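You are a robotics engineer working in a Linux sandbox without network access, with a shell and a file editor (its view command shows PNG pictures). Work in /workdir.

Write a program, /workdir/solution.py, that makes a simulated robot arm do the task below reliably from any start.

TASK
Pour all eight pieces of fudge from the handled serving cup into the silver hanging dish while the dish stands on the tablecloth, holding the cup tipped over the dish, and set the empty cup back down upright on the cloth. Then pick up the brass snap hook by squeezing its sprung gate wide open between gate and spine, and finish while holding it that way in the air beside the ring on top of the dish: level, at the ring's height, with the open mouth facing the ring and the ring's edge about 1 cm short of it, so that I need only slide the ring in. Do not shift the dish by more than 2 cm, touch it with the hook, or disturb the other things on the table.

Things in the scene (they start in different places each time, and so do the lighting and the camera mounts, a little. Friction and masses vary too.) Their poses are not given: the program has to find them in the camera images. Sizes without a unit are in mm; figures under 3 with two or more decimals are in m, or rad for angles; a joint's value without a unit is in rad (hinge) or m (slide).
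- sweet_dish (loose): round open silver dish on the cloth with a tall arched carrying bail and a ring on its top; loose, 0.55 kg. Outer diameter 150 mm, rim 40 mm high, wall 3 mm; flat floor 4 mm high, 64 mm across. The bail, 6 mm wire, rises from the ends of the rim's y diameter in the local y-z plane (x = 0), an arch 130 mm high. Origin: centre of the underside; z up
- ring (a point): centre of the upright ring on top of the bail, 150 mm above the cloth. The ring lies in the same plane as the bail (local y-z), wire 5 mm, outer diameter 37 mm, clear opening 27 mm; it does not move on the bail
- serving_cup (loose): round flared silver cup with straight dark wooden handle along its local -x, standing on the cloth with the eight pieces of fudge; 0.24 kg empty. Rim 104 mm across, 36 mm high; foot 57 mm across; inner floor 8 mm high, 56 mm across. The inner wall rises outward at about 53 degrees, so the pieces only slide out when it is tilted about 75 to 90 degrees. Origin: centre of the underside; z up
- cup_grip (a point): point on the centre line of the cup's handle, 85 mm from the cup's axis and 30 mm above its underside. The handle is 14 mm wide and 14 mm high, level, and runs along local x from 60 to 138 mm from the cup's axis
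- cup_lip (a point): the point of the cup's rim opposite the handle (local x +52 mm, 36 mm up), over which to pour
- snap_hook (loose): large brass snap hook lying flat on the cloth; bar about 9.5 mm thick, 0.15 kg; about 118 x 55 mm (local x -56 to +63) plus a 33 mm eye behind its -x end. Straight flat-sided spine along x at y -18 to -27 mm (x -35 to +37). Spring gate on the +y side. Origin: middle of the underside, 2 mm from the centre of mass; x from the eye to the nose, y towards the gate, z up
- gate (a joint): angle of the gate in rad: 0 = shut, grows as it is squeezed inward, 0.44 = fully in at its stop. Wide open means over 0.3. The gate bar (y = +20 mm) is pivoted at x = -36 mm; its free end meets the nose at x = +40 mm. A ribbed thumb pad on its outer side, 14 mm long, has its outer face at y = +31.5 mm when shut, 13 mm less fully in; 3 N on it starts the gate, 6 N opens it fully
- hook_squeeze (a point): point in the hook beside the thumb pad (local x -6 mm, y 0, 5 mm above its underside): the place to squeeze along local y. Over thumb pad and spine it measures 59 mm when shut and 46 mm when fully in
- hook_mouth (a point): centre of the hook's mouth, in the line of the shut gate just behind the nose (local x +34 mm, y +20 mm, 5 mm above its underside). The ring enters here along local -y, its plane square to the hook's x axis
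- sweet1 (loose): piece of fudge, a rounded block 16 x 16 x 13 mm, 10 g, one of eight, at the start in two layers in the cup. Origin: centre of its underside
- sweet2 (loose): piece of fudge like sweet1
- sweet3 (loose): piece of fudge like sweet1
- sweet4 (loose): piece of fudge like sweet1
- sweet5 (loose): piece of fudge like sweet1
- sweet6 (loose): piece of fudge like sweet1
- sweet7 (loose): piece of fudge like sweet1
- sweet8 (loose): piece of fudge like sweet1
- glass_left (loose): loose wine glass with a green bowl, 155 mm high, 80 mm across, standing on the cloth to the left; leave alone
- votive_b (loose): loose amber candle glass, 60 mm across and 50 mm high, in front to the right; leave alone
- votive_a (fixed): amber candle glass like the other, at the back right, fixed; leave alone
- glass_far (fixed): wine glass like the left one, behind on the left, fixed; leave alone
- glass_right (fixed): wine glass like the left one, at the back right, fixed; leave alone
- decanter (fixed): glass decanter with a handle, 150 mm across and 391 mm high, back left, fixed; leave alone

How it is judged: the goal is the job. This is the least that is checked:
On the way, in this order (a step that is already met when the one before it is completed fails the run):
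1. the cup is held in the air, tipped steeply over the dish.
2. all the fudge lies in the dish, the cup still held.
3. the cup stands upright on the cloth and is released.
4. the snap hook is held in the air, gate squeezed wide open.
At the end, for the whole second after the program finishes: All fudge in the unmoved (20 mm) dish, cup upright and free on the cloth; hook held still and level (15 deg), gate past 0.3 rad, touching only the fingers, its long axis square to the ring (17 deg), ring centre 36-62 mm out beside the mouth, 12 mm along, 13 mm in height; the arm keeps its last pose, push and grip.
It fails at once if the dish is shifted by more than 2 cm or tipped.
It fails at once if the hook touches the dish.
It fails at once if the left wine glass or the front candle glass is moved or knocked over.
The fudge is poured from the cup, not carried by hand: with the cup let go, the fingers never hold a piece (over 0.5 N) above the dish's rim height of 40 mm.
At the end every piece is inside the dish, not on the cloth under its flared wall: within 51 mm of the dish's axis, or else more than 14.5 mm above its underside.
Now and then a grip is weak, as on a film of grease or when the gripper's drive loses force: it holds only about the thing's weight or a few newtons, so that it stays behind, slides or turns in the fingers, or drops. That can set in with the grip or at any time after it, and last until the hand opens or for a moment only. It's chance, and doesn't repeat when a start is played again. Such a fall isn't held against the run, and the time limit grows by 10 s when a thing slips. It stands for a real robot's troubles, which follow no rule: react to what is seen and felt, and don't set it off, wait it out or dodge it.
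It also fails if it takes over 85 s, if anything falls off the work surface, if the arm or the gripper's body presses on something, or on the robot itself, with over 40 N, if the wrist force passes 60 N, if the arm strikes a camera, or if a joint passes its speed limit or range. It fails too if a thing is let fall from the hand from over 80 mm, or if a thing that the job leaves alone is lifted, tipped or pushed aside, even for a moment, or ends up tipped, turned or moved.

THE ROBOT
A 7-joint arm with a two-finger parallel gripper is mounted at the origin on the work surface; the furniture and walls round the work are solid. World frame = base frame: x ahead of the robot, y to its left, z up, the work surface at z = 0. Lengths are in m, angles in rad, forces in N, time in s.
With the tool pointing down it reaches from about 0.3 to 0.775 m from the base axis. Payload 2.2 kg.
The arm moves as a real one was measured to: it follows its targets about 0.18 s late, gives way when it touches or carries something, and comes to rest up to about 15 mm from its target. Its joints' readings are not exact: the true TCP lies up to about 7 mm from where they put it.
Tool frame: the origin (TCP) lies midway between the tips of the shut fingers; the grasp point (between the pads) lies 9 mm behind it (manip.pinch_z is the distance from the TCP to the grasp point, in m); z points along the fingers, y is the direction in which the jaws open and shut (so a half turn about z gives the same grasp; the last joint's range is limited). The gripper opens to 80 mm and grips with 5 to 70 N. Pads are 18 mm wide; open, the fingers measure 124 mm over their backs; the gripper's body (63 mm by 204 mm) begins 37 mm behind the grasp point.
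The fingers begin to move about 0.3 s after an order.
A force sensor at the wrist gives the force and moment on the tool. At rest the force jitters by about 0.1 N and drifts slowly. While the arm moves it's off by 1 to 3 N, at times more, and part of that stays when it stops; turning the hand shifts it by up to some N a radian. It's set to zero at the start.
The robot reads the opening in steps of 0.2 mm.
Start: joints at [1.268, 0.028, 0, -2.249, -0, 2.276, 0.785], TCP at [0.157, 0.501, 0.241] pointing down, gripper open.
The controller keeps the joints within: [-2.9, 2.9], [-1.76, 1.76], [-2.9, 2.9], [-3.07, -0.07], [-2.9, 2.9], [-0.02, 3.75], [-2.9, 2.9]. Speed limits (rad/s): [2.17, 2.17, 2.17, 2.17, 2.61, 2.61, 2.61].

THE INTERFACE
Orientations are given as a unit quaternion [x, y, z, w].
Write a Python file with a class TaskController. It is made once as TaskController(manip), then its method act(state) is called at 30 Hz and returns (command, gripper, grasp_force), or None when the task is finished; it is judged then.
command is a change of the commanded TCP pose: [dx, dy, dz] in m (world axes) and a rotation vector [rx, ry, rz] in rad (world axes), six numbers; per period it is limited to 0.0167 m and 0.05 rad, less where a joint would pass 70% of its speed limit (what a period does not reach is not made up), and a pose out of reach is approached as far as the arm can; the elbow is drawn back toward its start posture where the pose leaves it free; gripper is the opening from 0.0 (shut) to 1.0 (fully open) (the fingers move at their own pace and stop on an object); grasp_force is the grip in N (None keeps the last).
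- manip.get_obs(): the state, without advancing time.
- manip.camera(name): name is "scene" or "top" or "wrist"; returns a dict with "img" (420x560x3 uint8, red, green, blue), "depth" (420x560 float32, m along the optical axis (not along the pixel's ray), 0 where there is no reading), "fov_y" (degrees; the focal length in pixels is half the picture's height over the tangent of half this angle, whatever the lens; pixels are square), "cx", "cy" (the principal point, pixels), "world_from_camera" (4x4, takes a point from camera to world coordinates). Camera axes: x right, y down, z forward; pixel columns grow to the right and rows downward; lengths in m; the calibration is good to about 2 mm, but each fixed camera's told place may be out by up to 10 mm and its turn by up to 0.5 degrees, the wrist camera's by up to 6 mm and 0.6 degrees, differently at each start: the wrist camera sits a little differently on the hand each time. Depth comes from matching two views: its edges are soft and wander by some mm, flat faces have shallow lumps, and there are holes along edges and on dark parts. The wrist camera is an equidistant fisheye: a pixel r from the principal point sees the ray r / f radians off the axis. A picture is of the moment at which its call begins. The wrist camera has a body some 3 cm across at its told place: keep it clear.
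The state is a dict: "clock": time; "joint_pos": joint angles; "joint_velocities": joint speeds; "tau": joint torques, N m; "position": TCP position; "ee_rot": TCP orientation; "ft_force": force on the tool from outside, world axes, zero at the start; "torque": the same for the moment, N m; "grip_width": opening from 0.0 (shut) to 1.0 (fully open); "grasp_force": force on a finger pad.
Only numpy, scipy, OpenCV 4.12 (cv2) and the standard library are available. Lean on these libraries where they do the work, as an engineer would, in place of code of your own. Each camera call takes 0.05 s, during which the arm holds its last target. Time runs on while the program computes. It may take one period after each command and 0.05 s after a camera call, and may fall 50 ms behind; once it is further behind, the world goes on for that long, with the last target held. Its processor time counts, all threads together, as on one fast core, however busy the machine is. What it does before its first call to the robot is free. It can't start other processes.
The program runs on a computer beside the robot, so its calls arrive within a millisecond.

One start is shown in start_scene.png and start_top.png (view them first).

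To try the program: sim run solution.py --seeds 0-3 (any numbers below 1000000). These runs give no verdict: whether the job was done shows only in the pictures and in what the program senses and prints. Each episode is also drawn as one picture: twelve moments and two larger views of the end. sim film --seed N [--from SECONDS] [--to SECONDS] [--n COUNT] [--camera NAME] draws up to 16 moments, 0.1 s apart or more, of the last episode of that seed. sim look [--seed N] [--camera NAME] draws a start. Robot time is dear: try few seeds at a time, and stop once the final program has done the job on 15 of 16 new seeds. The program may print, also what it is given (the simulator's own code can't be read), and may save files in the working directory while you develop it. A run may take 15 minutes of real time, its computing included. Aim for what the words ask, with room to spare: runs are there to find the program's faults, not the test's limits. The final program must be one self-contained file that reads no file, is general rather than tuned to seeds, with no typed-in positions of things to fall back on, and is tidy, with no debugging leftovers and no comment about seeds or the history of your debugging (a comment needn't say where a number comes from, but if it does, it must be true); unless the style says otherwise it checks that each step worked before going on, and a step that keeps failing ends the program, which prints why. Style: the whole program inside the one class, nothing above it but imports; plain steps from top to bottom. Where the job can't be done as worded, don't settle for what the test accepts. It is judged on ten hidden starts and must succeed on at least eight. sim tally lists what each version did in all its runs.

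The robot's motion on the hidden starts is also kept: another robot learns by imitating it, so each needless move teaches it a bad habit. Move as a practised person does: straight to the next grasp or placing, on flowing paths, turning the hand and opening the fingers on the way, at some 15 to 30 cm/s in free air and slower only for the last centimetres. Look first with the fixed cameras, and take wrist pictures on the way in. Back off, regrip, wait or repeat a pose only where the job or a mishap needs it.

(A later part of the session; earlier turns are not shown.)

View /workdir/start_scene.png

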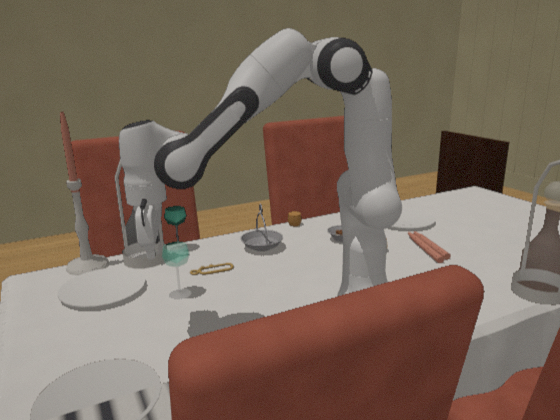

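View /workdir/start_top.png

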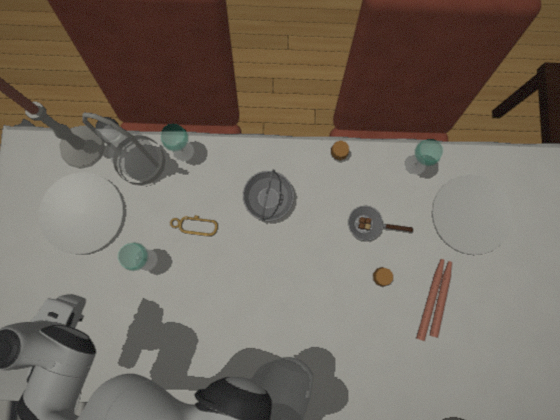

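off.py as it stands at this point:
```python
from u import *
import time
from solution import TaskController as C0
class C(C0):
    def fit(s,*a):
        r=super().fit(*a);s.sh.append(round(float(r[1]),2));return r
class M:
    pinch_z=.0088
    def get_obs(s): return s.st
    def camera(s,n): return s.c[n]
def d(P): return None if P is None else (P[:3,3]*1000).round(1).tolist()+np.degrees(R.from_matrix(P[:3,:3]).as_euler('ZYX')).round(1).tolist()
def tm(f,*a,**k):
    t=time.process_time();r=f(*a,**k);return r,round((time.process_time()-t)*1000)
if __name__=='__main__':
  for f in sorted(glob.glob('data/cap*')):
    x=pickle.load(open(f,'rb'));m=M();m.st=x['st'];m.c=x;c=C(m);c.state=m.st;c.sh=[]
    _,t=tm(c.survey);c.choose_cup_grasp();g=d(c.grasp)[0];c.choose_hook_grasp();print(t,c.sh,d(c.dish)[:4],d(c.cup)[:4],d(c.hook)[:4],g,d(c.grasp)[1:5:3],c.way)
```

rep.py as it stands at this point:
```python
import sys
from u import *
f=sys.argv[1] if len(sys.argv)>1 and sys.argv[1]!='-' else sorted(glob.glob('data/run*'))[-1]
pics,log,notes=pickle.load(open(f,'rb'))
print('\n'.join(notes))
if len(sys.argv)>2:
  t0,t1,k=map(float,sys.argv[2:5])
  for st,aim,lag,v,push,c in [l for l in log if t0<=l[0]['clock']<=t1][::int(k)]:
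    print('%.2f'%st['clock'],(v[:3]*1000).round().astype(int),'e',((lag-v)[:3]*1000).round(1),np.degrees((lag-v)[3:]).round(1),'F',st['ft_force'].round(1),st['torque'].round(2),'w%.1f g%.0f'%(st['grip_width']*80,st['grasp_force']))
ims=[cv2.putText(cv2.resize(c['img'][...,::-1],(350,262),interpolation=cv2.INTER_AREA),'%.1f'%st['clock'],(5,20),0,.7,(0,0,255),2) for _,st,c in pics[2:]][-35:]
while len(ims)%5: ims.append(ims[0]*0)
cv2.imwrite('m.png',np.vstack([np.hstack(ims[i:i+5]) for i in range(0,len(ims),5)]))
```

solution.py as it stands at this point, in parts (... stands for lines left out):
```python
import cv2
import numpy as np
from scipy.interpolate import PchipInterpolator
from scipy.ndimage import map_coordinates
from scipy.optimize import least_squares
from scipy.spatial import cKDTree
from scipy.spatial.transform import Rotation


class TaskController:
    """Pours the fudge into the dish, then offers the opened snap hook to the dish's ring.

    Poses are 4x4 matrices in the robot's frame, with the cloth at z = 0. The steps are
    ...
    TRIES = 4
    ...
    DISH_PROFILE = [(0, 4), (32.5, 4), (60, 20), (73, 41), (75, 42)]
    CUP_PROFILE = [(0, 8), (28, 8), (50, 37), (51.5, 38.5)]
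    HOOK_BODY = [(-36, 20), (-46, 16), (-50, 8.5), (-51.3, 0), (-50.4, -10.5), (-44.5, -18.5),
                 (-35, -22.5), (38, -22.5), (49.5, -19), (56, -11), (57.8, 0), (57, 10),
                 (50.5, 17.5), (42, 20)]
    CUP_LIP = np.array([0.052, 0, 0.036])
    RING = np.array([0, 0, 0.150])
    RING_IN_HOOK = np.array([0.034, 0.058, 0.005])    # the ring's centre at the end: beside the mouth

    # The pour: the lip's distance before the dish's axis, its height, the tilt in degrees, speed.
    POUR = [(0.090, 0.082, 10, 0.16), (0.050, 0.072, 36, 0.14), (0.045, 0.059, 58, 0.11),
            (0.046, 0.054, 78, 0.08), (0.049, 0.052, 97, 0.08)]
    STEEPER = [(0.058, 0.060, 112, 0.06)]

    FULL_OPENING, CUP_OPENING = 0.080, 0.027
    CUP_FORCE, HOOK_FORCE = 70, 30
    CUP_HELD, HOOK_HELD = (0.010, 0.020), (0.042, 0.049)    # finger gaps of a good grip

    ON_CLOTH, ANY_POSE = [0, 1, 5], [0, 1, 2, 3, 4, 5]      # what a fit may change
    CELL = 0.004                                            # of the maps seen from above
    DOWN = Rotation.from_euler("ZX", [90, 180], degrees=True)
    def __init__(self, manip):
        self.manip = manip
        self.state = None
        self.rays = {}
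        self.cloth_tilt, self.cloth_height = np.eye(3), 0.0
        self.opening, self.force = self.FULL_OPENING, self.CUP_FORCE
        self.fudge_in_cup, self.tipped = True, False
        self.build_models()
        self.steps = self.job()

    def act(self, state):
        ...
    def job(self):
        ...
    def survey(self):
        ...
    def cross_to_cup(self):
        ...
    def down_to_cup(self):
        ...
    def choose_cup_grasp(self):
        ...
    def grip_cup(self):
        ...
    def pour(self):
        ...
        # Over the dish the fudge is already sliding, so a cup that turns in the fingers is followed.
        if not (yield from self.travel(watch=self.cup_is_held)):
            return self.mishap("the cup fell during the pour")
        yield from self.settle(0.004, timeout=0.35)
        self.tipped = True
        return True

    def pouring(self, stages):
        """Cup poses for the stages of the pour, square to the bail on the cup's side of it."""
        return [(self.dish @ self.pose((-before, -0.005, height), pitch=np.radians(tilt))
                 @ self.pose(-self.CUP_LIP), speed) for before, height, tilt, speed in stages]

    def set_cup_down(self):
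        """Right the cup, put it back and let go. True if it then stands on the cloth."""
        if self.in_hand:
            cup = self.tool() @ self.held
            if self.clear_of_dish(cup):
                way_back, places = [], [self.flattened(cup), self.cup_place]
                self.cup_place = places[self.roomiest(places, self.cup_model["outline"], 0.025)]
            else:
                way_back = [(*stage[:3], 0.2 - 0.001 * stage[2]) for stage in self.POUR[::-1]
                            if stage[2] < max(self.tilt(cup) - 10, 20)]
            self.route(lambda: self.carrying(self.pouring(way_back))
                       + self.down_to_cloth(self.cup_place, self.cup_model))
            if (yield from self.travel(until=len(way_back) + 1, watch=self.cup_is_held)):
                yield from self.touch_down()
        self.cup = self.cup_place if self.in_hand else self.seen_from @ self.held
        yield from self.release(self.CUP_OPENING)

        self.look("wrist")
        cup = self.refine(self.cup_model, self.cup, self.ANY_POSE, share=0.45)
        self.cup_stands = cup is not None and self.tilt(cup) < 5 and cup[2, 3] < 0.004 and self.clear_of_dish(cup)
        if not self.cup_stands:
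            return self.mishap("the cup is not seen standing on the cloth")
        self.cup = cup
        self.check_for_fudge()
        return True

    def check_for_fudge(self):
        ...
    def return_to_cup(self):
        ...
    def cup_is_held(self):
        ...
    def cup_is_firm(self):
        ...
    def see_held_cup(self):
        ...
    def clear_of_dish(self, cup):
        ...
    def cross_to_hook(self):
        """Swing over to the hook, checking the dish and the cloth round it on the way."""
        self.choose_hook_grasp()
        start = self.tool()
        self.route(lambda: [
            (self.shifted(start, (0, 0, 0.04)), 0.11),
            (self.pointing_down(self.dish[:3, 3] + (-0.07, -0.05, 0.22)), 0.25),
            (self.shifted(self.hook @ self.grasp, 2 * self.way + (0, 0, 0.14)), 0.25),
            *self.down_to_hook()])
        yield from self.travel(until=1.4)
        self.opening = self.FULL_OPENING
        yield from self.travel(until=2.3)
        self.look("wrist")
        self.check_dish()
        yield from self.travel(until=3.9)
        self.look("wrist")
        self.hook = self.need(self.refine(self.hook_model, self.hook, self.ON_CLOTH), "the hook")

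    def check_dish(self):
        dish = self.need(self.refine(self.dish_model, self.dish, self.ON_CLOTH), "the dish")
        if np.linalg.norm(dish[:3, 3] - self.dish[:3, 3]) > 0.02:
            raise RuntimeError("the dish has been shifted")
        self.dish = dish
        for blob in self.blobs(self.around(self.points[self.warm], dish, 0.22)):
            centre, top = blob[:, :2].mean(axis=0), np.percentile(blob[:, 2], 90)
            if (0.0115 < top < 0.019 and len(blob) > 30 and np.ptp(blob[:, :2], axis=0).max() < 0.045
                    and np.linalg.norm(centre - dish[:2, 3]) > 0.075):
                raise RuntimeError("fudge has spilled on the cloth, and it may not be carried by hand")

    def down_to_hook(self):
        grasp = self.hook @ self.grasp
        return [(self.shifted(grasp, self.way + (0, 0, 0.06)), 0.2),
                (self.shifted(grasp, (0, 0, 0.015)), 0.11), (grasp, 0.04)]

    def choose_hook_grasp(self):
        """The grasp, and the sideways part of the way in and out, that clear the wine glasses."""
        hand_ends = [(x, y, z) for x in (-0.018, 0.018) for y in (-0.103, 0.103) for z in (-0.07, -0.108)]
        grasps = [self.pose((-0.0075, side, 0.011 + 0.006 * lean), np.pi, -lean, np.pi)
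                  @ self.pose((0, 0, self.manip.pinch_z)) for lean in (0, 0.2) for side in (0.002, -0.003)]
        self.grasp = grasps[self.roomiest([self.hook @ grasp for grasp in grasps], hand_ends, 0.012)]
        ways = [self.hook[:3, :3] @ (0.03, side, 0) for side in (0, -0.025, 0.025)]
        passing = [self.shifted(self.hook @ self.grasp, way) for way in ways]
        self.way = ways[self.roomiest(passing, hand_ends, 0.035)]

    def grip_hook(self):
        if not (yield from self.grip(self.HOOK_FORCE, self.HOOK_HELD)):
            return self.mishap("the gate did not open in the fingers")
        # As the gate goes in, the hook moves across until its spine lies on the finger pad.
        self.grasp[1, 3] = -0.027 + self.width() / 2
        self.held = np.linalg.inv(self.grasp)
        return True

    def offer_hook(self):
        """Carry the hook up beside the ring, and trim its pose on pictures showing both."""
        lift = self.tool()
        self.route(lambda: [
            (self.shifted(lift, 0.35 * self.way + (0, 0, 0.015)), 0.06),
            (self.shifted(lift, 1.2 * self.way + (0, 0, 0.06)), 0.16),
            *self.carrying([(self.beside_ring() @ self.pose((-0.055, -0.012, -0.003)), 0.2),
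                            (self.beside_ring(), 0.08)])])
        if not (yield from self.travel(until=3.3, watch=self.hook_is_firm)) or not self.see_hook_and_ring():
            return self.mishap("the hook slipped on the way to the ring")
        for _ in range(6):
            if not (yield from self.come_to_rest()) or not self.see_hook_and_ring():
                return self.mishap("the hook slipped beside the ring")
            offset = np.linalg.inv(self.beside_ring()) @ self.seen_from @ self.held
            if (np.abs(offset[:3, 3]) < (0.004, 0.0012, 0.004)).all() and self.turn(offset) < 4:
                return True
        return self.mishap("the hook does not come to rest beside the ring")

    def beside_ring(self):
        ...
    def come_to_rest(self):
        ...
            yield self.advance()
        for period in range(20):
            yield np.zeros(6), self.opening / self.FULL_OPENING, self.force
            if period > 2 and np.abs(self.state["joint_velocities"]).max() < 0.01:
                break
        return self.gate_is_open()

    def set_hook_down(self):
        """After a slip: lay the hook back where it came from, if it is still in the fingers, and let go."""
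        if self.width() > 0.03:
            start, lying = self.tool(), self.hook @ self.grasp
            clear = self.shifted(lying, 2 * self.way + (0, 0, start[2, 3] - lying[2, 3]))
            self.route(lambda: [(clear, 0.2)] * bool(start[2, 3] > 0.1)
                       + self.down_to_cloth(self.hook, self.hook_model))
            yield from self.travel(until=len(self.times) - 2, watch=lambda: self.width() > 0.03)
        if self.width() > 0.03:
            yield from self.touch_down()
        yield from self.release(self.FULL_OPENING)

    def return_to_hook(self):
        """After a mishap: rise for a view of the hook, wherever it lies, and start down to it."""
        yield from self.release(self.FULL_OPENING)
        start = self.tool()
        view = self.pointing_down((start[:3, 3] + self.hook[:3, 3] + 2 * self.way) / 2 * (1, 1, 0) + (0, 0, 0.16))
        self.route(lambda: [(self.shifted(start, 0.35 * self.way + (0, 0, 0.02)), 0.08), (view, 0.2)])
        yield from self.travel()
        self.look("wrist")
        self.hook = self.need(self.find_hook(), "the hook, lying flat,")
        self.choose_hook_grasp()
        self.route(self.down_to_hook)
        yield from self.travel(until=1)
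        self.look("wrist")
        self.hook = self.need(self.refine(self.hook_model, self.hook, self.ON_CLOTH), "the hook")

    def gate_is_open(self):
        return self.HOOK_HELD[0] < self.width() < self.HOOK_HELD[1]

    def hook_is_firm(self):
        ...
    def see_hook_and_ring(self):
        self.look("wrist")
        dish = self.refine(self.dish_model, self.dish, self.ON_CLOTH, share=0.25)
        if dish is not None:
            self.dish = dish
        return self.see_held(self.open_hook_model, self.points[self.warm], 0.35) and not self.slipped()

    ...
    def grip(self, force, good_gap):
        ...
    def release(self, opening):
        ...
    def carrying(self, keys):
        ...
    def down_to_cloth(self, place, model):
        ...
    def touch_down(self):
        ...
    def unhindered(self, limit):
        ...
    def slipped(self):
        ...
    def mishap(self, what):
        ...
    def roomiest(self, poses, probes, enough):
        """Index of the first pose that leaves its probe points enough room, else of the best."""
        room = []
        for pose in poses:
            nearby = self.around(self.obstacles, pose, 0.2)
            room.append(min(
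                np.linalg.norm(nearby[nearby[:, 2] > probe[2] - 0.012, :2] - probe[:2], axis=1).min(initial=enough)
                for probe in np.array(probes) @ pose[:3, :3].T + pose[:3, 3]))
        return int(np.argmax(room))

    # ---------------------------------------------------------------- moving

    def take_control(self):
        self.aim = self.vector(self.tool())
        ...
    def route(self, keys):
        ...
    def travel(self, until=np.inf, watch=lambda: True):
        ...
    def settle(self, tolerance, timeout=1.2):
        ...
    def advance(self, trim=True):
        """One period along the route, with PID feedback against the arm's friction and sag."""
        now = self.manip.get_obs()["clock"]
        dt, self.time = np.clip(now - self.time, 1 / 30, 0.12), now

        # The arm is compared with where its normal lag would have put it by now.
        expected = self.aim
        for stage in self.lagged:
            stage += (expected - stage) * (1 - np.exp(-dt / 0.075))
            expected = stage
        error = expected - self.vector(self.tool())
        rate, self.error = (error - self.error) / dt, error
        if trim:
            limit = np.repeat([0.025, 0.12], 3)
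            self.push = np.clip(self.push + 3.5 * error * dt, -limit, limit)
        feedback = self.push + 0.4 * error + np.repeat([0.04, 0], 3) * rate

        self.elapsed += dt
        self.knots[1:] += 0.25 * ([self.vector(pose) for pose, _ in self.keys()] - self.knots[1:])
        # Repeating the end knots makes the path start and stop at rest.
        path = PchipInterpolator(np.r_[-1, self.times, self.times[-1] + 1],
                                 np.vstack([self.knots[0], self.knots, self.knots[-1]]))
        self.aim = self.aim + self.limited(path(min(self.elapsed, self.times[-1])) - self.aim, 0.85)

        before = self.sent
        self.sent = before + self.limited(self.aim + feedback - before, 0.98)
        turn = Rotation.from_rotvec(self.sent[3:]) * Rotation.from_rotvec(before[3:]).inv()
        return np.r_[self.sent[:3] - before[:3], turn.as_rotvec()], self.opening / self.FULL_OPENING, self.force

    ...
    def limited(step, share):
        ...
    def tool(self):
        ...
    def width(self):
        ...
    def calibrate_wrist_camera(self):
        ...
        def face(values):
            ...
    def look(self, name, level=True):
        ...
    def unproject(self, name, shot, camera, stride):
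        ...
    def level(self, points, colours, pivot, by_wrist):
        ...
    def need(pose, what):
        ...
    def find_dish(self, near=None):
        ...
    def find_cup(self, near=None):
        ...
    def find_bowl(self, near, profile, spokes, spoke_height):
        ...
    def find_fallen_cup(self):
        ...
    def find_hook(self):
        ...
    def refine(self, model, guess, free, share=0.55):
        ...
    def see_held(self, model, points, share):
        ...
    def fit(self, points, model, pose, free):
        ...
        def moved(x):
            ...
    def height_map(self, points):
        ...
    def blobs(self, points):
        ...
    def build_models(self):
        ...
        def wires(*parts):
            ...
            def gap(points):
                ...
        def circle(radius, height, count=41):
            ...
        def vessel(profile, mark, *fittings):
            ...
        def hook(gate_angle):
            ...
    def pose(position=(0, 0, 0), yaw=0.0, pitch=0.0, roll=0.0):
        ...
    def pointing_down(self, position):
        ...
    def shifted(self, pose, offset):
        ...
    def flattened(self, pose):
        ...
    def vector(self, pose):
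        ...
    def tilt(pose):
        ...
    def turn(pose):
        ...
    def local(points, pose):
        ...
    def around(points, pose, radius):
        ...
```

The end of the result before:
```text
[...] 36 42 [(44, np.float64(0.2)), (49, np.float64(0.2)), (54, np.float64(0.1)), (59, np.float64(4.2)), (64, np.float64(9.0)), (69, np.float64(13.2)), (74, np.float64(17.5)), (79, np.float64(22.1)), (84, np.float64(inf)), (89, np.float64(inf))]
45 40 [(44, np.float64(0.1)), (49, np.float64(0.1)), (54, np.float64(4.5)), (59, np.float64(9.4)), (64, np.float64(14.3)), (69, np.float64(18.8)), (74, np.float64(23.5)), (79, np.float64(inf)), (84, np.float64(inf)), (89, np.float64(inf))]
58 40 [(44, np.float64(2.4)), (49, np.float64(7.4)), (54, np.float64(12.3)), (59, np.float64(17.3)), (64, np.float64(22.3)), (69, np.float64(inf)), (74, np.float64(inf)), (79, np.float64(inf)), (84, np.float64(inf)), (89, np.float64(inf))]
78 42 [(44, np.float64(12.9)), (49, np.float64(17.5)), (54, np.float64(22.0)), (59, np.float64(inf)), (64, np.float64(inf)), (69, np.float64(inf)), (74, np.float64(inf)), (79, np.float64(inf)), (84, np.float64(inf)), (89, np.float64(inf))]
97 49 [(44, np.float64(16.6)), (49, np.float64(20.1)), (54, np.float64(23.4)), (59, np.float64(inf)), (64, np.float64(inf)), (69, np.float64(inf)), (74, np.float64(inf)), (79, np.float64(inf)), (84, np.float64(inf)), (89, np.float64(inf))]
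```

```bash
cd /workdir; python3 - <<'E'
exec(open('ed.py').read())
rep("from scipy.spatial.transform","from scipy.spatial.distance import cdist\nfrom scipy.spatial.transform")
between("    # The pour: the lip's","    FULL_OPENING,",'''    # The pour: the cup's tilt in degrees, its lip's distance before the dish's axis, the lip's height, speed.
    POUR = [(10, 0.090, 0.078, 0.15), (36, 0.045, 0.068, 0.12), (58, 0.040, 0.055, 0.10),
            (78, 0.042, 0.049, 0.08), (97, 0.049, 0.049, 0.08)]
    STEEPER = [(112, 0.058, 0.060, 0.06)]

''')
between("    def pouring(","    def set_cup_down",'''    def pouring(self, stages):
        """Cup poses for stages of the pour. The cup comes in from its place and squares up to the bail."""
        x, y, _ = -self.local(self.cup_place[:3, 3], self.dish)
        droop = np.arcsin(-(self.grasp @ self.held)[2, 0])
        return [(self.dish @ self.pose(yaw=np.arctan2(y, x) * np.interp(tilt, (0, 70), (0.65, 0)))
                 @ self.pose((-before, -0.004, height), pitch=max(np.radians(tilt), droop))
                 @ self.pose(-self.CUP_LIP), speed) for tilt, before, height, speed in stages]

''')
rep("""[(*stage[:3], 0.2 - 0.001 * stage[2]) for stage in self.POUR[::-1]
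                            if stage[2] < max(self.tilt(cup) - 10, 20)]""","""[(*stage[:3], 0.11 if stage[0] > 70 else 0.14) for stage in self.POUR[::-1]
                            if stage[0] < max(self.tilt(cup) - 10, 20)]""")
rep("""        if trim:
            limit = np.repeat([0.025, 0.12], 3)
            self.push = np.clip(self.push + 3.5 * error * dt, -limit, limit)
""","""        if trim and np.linalg.norm(self.state["ft_force"]) < 15:
            self.push += 3.5 * error * dt
""")
between("    def choose_hook_grasp(self):","    def grip_hook",'''    def choose_hook_grasp(self):
        """The grasp, and the sideways part of the way in and out, that keep the hand clear of things."""
        body = [(x, y, z) for x in (-0.018, 0.018) for y in np.linspace(-0.103, 0.103, 11) for z in (-0.062, -0.108)]
        fingers = [(x, side * y, z) for x in (-0.01, 0.01) for side in (-1, 1) for y, z in ((0.055, 0), (0.062, -0.04))]
        hand = body + fingers + [self.mount[:3, 3]]
        grasps = [self.pose((-0.0075, side, 0.011 + 0.005 * abs(lean)), np.pi, lean, np.pi)
                  @ self.pose((0, 0, self.manip.pinch_z))
                  for lean in (0, -0.2, 0.2, 0.45) for side in (0.002, -0.003)]
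        self.grasp = grasps[self.roomiest([self.hook @ grasp for grasp in grasps], hand, 0.01)]
        ways = [self.hook[:3, :3] @ (along, side, 0) for along in (0.03, 0, -0.03) for side in (0, -0.025, 0.025)]
        passing = [self.shifted(self.hook @ self.grasp, way) for way in ways]
        self.way = ways[self.roomiest(passing, hand, 0.022)]

''')
between("        room = []\n","    # ------",'''        room = []
        for pose in poses:
            nearby = self.around(self.obstacles, pose, 0.18)
            placed = np.array(probes) @ pose[:3, :3].T + pose[:3, 3]
            in_the_way = nearby[:, 2] > placed[:, 2:] - 0.012
            room.append(cdist(placed[:, :2], nearby[:, :2])[in_the_way].min(initial=enough))
            if room[-1] == enough:
                break
        return int(np.argmax(room))

''')
rep("""        self.dish = dish
        for blob""","""        self.dish = dish
        self.obstacles = np.vstack([self.obstacles, self.dish_model["marks"] @ dish[:3, :3].T + dish[:3, 3]])
        for blob""")
rep("""        lift = self.tool()
        self.route(lambda: [
            (self.shifted(lift, 0.35 * self.way + (0, 0, 0.015)), 0.06),
            (self.shifted(lift, 1.2 * self.way + (0, 0, 0.06)), 0.16),""","""        lift = self.tool()
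        rise = 0.06 if np.linalg.norm(self.hook[:2, 3] - self.dish[:2, 3]) > 0.16 else 0.14
        self.route(lambda: [
            (self.shifted(lift, 0.35 * self.way + (0, 0, 0.015)), 0.06),
            (self.shifted(lift, 1.2 * self.way + (0, 0, rise)), 0.16),""")
rep("* (1, 1, 0) + (0, 0, 0.16))","* (1, 1, 0) + (0, 0, 0.19))")
rep('''        if not (yield from self.grip(self.HOOK_FORCE, self.HOOK_HELD)):
            return self.mishap("the gate did not open in the fingers")''','''        if not (yield from self.grip(self.HOOK_FORCE, self.HOOK_HELD)):
            return self.mishap("the fingers did not squeeze the gate open")''')
save()
E
OMP_NUM_THREADS=1 OPENBLAS_NUM_THREADS=1 python3 off.py | cut -c60-; cat solution.py tail.py > dev.py; sim run dev.py --seeds 67 | grep -v drawn; sim run dev.py --seeds 120 | grep -v drawn;  sim run dev.py --seeds 13 | grep -v drawn; sim run dev.py --seeds 9 | grep -v drawn
```

```text
, -218.5, 0.0, 84.0] [510.5, 303.2, 0.0, -119.0] -91.3 [2.0, 0.0] [-0.0145 -0.0262  0.    ]
9, -264.7, 0.0, 59.2] [523.0, 229.9, 0.0, -89.3] -91.3 [2.0, 0.0] [ 0.0004 -0.03    0.    ]
, -244.8, 0.0, 70.9] [498.2, 243.8, 0.0, -87.7] -91.3 [2.0, 0.0] [ 0.0012 -0.03    0.    ]
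, -231.9, 0.0, 55.3] [485.3, 284.1, 0.0, -109.9] -91.3 [2.0, 0.0] [-0.0102 -0.0282  0.    ]
-258.1, 0.0, 60.6] [531.0, 275.5, 0.0, -91.7] -91.3 [2.0, 0.0] [-0.0009 -0.03    0.    ]
, -261.3, 0.0, 54.4] [455.7, 308.4, 0.0, -105.4] -91.3 [2.0, 0.0] [-0.008  -0.0289  0.    ]
7, -244.8, 0.0, 67.8] [517.2, 235.6, 0.0, -69.7] -91.3 [2.0, 0.0] [ 0.0104 -0.0281  0.    ]
, -221.5, 0.0, 87.3] [531.4, 267.2, 0.0, -102.4] -91.3 [2.0, 0.0] [-0.0064 -0.0293  0.    ]
 -217.8, 0.0, 58.9] [531.2, 278.0, 0.0, -89.7] -91.3 [2.0, 0.0] [-0.0249 -0.0301  0.    ]
, -267.7, 0.0, 58.8] [542.7, 305.2, 0.0, -88.0] -91.3 [2.0, 0.0] [ 0.0011 -0.03    0.    ]
, -210.6, 0.0, 52.9] [550.6, 312.5, 0.0, -72.2] -91.3 [2.0, 0.0] [-0.0146 -0.0362  0.    ]
5, -293.7, 0.0, 97.0] [514.9, 254.8, 0.0, -103.3] -91.3 [2.0, 0.0] [-0.0069 -0.0292  0.    ]
 -206.8, 0.0, 57.2] [555.4, 292.4, 0.0, -80.2] -91.3 [-3.0, -11.5] [-0.0195 -0.0338  0.    ]
-230.4, 0.0, 62.3] [524.6, 260.0, 0.0, -99.2] -91.3 [2.0, 0.0] [-0.0048 -0.0296  0.    ]
3, -280.1, 0.0, 87.8] [453.5, 244.7, 0.0, -65.5] -91.3 [2.0, 0.0] [ 0.0124 -0.0273  0.    ]
8, -285.9, 0.0, 59.2] [561.2, 257.5, 0.0, -62.5] -91.3 [2.0, 0.0] [-0.0084 -0.0381  0.    ]
seed 67: ran (23.47 s, 0.06 s of it while the program computed)
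  peaks (forces smoothed over 0.04 s; joint_speed as a share of its limit): {'wrist_N': 3.4, 'joint_speed': 0.53}
  printed:
    ring in hook [34.7 57.5  5.3] tilt 0.4 w 45.6 maxerr [13. 11. 13.]
    data/run_17992240588.pkl
1 run
seed 120: ran (23.49 s, 0.16 s of it while the program computed)
  peaks (forces smoothed over 0.04 s; joint_speed as a share of its limit): {'wrist_N': 3.73, 'joint_speed': 0.48}
  printed:
    ring in hook [35.8 56.5  5.8] tilt 0.4 w 45.6 maxerr [11. 14. 11.]
    data/run_17992241374.pkl
1 run
seed 13: ran (24.51 s, 0.07 s of it while the program computed)
  peaks (forces smoothed over 0.04 s; joint_speed as a share of its limit): {'wrist_N': 4.09, 'joint_speed': 0.5}
  printed:
    ring in hook [34.4 58.7  5. ] tilt 0.2 w 45.8 maxerr [13. 14.  9.]
    data/run_17992241970.pkl
1 run
seed 9: ran (22.52 s, 0.17 s of it while the program computed)
  peaks (forces smoothed over 0.04 s; joint_speed as a share of its limit): {'wrist_N': 3.12, 'joint_speed': 0.51}
  printed:
    ring in hook [36.5 56.4  6. ] tilt 0.4 w 45.6 maxerr [10. 11. 12.]
    data/run_17992242650.pkl
1 run
```

```bash
cd /workdir; python3 rep.py - 19.5 99 2 | tail -32; cat > chk.py <<'E'
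from off import *
import sys
for f in sorted(glob.glob('data/run*'))[-4:]:
  pics,log,notes=pickle.load(open(f,'rb'));m=M();m.st=pics[0][1];m.c={'top':pics[1][2],'wrist':pics[0][2]};c=C(m);c.state=m.st;c.sh=[];c.survey()
  _,m.st,m.c['wrist']=pics[2];c.look('wrist');c.dish=c.find_dish(c.dish)
  _,m.st,m.c['wrist']=pics[-1];c.look('wrist');D=c.refine(c.dish_model,c.dish,c.ON_CLOTH,.2);P=c.points[~c.warm]
  L=c.local(P,D);o=[]
  for k in ((L[:,2]>.135),(L[:,2]>.1),(L[:,2]<.04)&(L[:,2]>.018)):
    q=P[k&(c.dish_model['gap'](L)<.004)&(L[:,1]<.0 if k.sum()<4000 else True)]
    o.append((len(q),d(np.linalg.inv(D)@c.fit(q,c.dish_model,D,[0,1])[0])[:2] if len(q)>30 else None))
  print(o)
E
python3 chk.py
```

```text
16.60 fit 3 [456.6, 264.4, 0.0, -114.6, 0.0, 0.0] 1.0  w 80.0
18.35 route [0.   0.29 0.61 1.68 2.39]
18.88 fit 6 [465.1, 256.6, 14.5, -111.9, 0.6, 0.5] 0.8 [-6.4, -4.1, 1.7, 176.4, 0.3, -179.9] w 45.6
19.43 fit 6 [459.9, 183.4, 94.6, -106.0, -0.2, 0.2] 0.78 [-6.3, -4.0, 1.6, 176.5, 0.2, -179.9] w 45.6
19.98 fit 6 [499.9, 76.5, 134.9, -84.7, -0.0, 0.1] 0.78 [-6.3, -4.1, 1.6, 176.3, 0.1, -179.7] w 45.6
20.27 fit 3 [605.3, -27.2, 0.0, 99.8, 0.0, 0.0] 0.49  w 45.6
20.27 fit 6 [516.6, 42.8, 145.8, -80.4, 0.4, 0.1] 0.8 [-6.3, -4.0, 1.7, 176.4, 0.2, 179.8] w 45.6
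20.98 fit 3 [605.0, -27.9, 0.0, 99.7, 0.0, 0.0] 0.65  w 45.6
20.98 fit 6 [542.9, -1.7, 143.6, -80.0, 0.2, 0.4] 0.8 [-6.4, -4.0, 1.7, 176.4, 0.2, -179.7] w 45.6
20.98 fit 3 [605.0, -27.9, 0.0, 99.8, 0.0, 0.0] 0.65  w 45.6
20.98 fit 6 [543.1, -1.7, 143.8, -80.0, 0.2, 0.3] 0.8 [-6.4, -4.1, 1.6, 176.4, 0.2, -179.8] w 45.6
19.52 [463 174 103] e [ 1.5  3.7 -2. ] [ 0.1 -0.2  0.6] F [ 0.5 -0.8 -1.5] [-0.09  0.02  0.03] w45.6 g30
19.58 [467 163 108] e [ 1.6  4.  -1.4] [ 0.1 -0.2  0.9] F [ 0.  -1.1 -1.3] [-0.04  0.   -0.04] w45.6 g30
19.65 [470 152 112] e [ 3.   2.  -0.1] [ 0.  -0.2  0.8] F [-0.3 -0.1 -1.7] [ 0.03  0.03 -0.01] w45.6 g30
19.72 [474 139 117] e [4.9 0.6 1. ] [-0.  -0.3  0.5] F [-0.3  1.3 -1.6] [ 0.06  0.03 -0.01] w45.6 g30
19.78 [478 124 122] e [6.5 1.2 1.5] [-0.1 -0.3  0.4] F [-0.1  1.4 -0.3] [-0.01  0.07 -0.01] w45.6 g30
19.85 [484 109 127] e [7.1 2.7 1.2] [-0.  -0.3  0.3] F [-0.2  1.2 -1.5] [-0.07  0.05 -0.  ] w45.6 g30
19.92 [489  95 132] e [6.8 4.  0.2] [-0.  -0.2  0.2] F [-0.6 -1.2 -1.4] [-0.11  0.02  0.01] w45.6 g30
19.98 [499  74 139] e [ 6.2  2.3 -0.9] [ 0.  -0.1  0.3] F [-0.4  0.3 -0.5] [-0.12  0.01 -0.  ] w45.6 g30
20.10 [504  66 142] e [ 5.4  2.7 -2. ] [-0. -0.  0.] F [ 0.5  0.4 -1.9] [-0.12 -0.02 -0.02] w45.6 g30
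20.17 [507  58 145] e [ 5.4  1.6 -3.1] [-0.   0.  -0.2] F [ 1.2  0.9 -1.3] [-0.07  0.02 -0.  ] w45.6 g30
20.23 [510  52 147] e [ 5.6  0.4 -4.1] [-0.   0.  -0.3] F [ 0.5  0.8 -1.3] [-0.05  0.04 -0.  ] w45.6 g30
20.35 [516  40 149] e [ 5.4 -1.6 -4.3] [-0.4  0.4 -0.4] F [ 0.   0.7 -1.4] [-0.08  0.01 -0.01] w45.6 g30
20.42 [519  34 149] e [ 4.8 -1.6 -3.7] [-0.3  0.3 -0.3] F [-0.3  2.  -0.9] [-0.02  0.05 -0.01] w45.6 g30
20.48 [522  28 148] e [ 4.  -1.4 -2.8] [-0.3  0.2 -0.3] F [ 0.3  0.7 -1.3] [-0.05  0.03 -0.02] w45.6 g30
20.55 [526  22 147] e [ 2.9 -1.  -1.8] [-0.2  0.1 -0.2] F [-0.2  0.9 -1.3] [-0.07  0.02 -0.01] w45.6 g30
20.62 [529  16 147] e [ 1.7 -0.5 -0.8] [-0.2  0.  -0.1] F [ 0.6  0.9 -1.8] [-0.08 -0.   -0.01] w45.6 g30
20.68 [532  11 146] e [ 0.7 -0.   0.1] [-0.2 -0.  -0.1] F [ 0.5  0.7 -1.2] [-0.09 -0.   -0.01] w45.6 g30
20.75 [535   8 146] e [-0.1  0.3  0.7] [-0.1 -0.1 -0.1] F [ 0.2  0.1 -1.4] [-0.1  -0.   -0.01] w45.6 g30
20.82 [536   5 145] e [-0.6  0.3  1.1] [-0.1 -0.1 -0.1] F [-0.   0.4 -1.2] [-0.1  -0.   -0.01] w45.6 g30
20.88 [537   4 145] e [-1.6  1.4  1.2] [-0.1 -0.1 -0.1] F [ 0.1  0.5 -1.1] [-0.09  0.   -0.01] w45.6 g30
20.95 [538   4 145] e [-2.   1.6  1.1] [-0.1 -0.1 -0.1] F [ 0.2  0.7 -1.3] [-0.03  0.02 -0.01] w45.6 g30
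[(0, None), (305, [0.1, 0.1]), (1181, [-0.1, 0.3])]
[(0, None), (338, [0.2, 0.2]), (1227, [0.0, 0.2])]
[(40, [-0.0, 1.1]), (299, [-0.0, 0.5]), (1509, [0.0, 0.2])]
[(0, None), (256, [-0.0, 0.2]), (1450, [-0.1, 0.1])]
```

```bash
cd /workdir; python3 - <<'E'
exec(open('ed.py').read())
rep("(-0.055, -0.012, -0.003)","(-0.055, -0.006, -0.002)")
rep("[0.034, 0.058, 0.005]","[0.034, 0.0583, 0.005]")
between("        for _ in range(6):\n            if not (yield from self.come_to_rest())","    def set_hook_down",'''        for sideways in np.linspace(0.001, 0.002, 5):
            if not (yield from self.come_to_rest()) or not self.see_hook_and_ring():
                return self.mishap("the hook slipped beside the ring")
            askew = self.turn(np.linalg.inv(self.beside_ring()) @ self.seen_from @ self.held)
            if (self.ring_miss(self.seen_from) < (0.005, sideways, 0.005)).all() and askew < 4:
                return True
        return self.mishap("the hook does not come to rest beside the ring")

    def beside_ring(self):
        return self.dish @ self.pose(self.RING, np.pi) @ self.pose(-self.RING_IN_HOOK)

    def ring_miss(self, tool):
        """How far the ring is from its place beside the mouth: along the hook, sideways, in height."""
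        return np.abs(self.local(self.dish[:3, 3] + self.RING, tool @ self.held) - self.RING_IN_HOOK)

    def come_to_rest(self):
        """Reach the route's end and stop there. False if the gate closes."""
        if not (yield from self.travel(watch=self.gate_is_open)):
            return False
        deadline, quiet = self.time + 1.5, 0
        while quiet < 3 and self.time < deadline and self.gate_is_open():
            before = self.tool()
            there = (self.ring_miss(before) < (0.004, 0.0007, 0.004)).all()
            yield self.advance(trim=not there)
            quiet = quiet + 1 if there and np.linalg.norm((self.tool() - before)[:3, 3]) < 0.00008 else 0
        return self.gate_is_open()

''')
rep("""        self.hook = self.need(self.refine(self.hook_model, self.hook, self.ON_CLOTH), "the hook")

    def gate_is_open""","""        self.hook = self.need(self.refine(self.hook_model, self.hook, self.ON_CLOTH), "the hook")
        on_thumb_pad = np.abs(self.local(self.points[self.warm], self.hook) - (-0.007, 0.029, 0.005))
        if np.count_nonzero((on_thumb_pad < (0.008, 0.003, 0.008)).all(axis=1)) < 8:
            raise RuntimeError("the hook has landed upside down")

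    def gate_is_open""")
save()
E
cat solution.py tail.py > dev.py; sim run dev.py --seeds 200-207 | grep -v "drawn\|printed"
```

```text
seed 200: ran (24.15 s, 0.07 s of it while the program computed)
  peaks (forces smoothed over 0.04 s; joint_speed as a share of its limit): {'wrist_N': 4.62, 'joint_speed': 0.55}
    ring in hook [34.6 58.2  5.3] tilt 0.5 w 45.8 maxerr [12.  9. 12.]
    data/run_17992243779.pkl
seed 201: ran (24.64 s, 0.16 s of it while the program computed)
  peaks (forces smoothed over 0.04 s; joint_speed as a share of its limit): {'wrist_N': 3.65, 'joint_speed': 0.49}
    ring in hook [34.5 58.7  5. ] tilt 0.2 w 45.8 maxerr [11. 10. 10.]
    data/run_17992243660.pkl
seed 202: ran (24.04 s, 0.17 s of it while the program computed)
  peaks (forces smoothed over 0.04 s; joint_speed as a share of its limit): {'wrist_N': 3.99, 'joint_speed': 0.58}
    ring in hook [33.5 58.2  5.4] tilt 0.2 w 45.8 maxerr [12. 10. 11.]
    data/run_17992243596.pkl
seed 203: ran (23.56 s, 0.19 s of it while the program computed)
  peaks (forces smoothed over 0.04 s; joint_speed as a share of its limit): {'wrist_N': 3.38, 'joint_speed': 0.5}
    ring in hook [34.6 58.8  4.9] tilt 0.2 w 45.8 maxerr [13. 14. 11.]
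    data/run_17992243754.pkl
seed 204: ran (24.67 s, 0.18 s of it while the program computed)
  peaks (forces smoothed over 0.04 s; joint_speed as a share of its limit): {'wrist_N': 3.33, 'joint_speed': 0.54}
    ring in hook [34.5 58.2  5.2] tilt 0.2 w 45.8 maxerr [15. 10. 10.]
    data/run_17992244185.pkl
seed 205: ran (23.77 s, 0.05 s of it while the program computed)
  peaks (forces smoothed over 0.04 s; joint_speed as a share of its limit): {'wrist_N': 4.58, 'joint_speed': 0.49}
    ring in hook [36.9 58.   5.6] tilt 0.4 w 45.8 maxerr [14. 11. 11.]
    data/run_17992244370.pkl
seed 206: ran (24.89 s, 0.11 s of it while the program computed)
  peaks (forces smoothed over 0.04 s; joint_speed as a share of its limit): {'wrist_N': 11.11, 'joint_speed': 0.51}
    ring in hook [34.6 58.1  4.9] tilt 0.2 w 45.6 maxerr [18. 12. 11.]
    data/run_17992244481.pkl
seed 207: ran (24.23 s, 0.1 s of it while the program computed)
  peaks (forces smoothed over 0.04 s; joint_speed as a share of its limit): {'wrist_N': 4.74, 'joint_speed': 0.57}
    ring in hook [34.  57.9  5.2] tilt 0.2 w 45.8 maxerr [13. 11. 10.]
    data/run_17992244356.pkl
8 run
```

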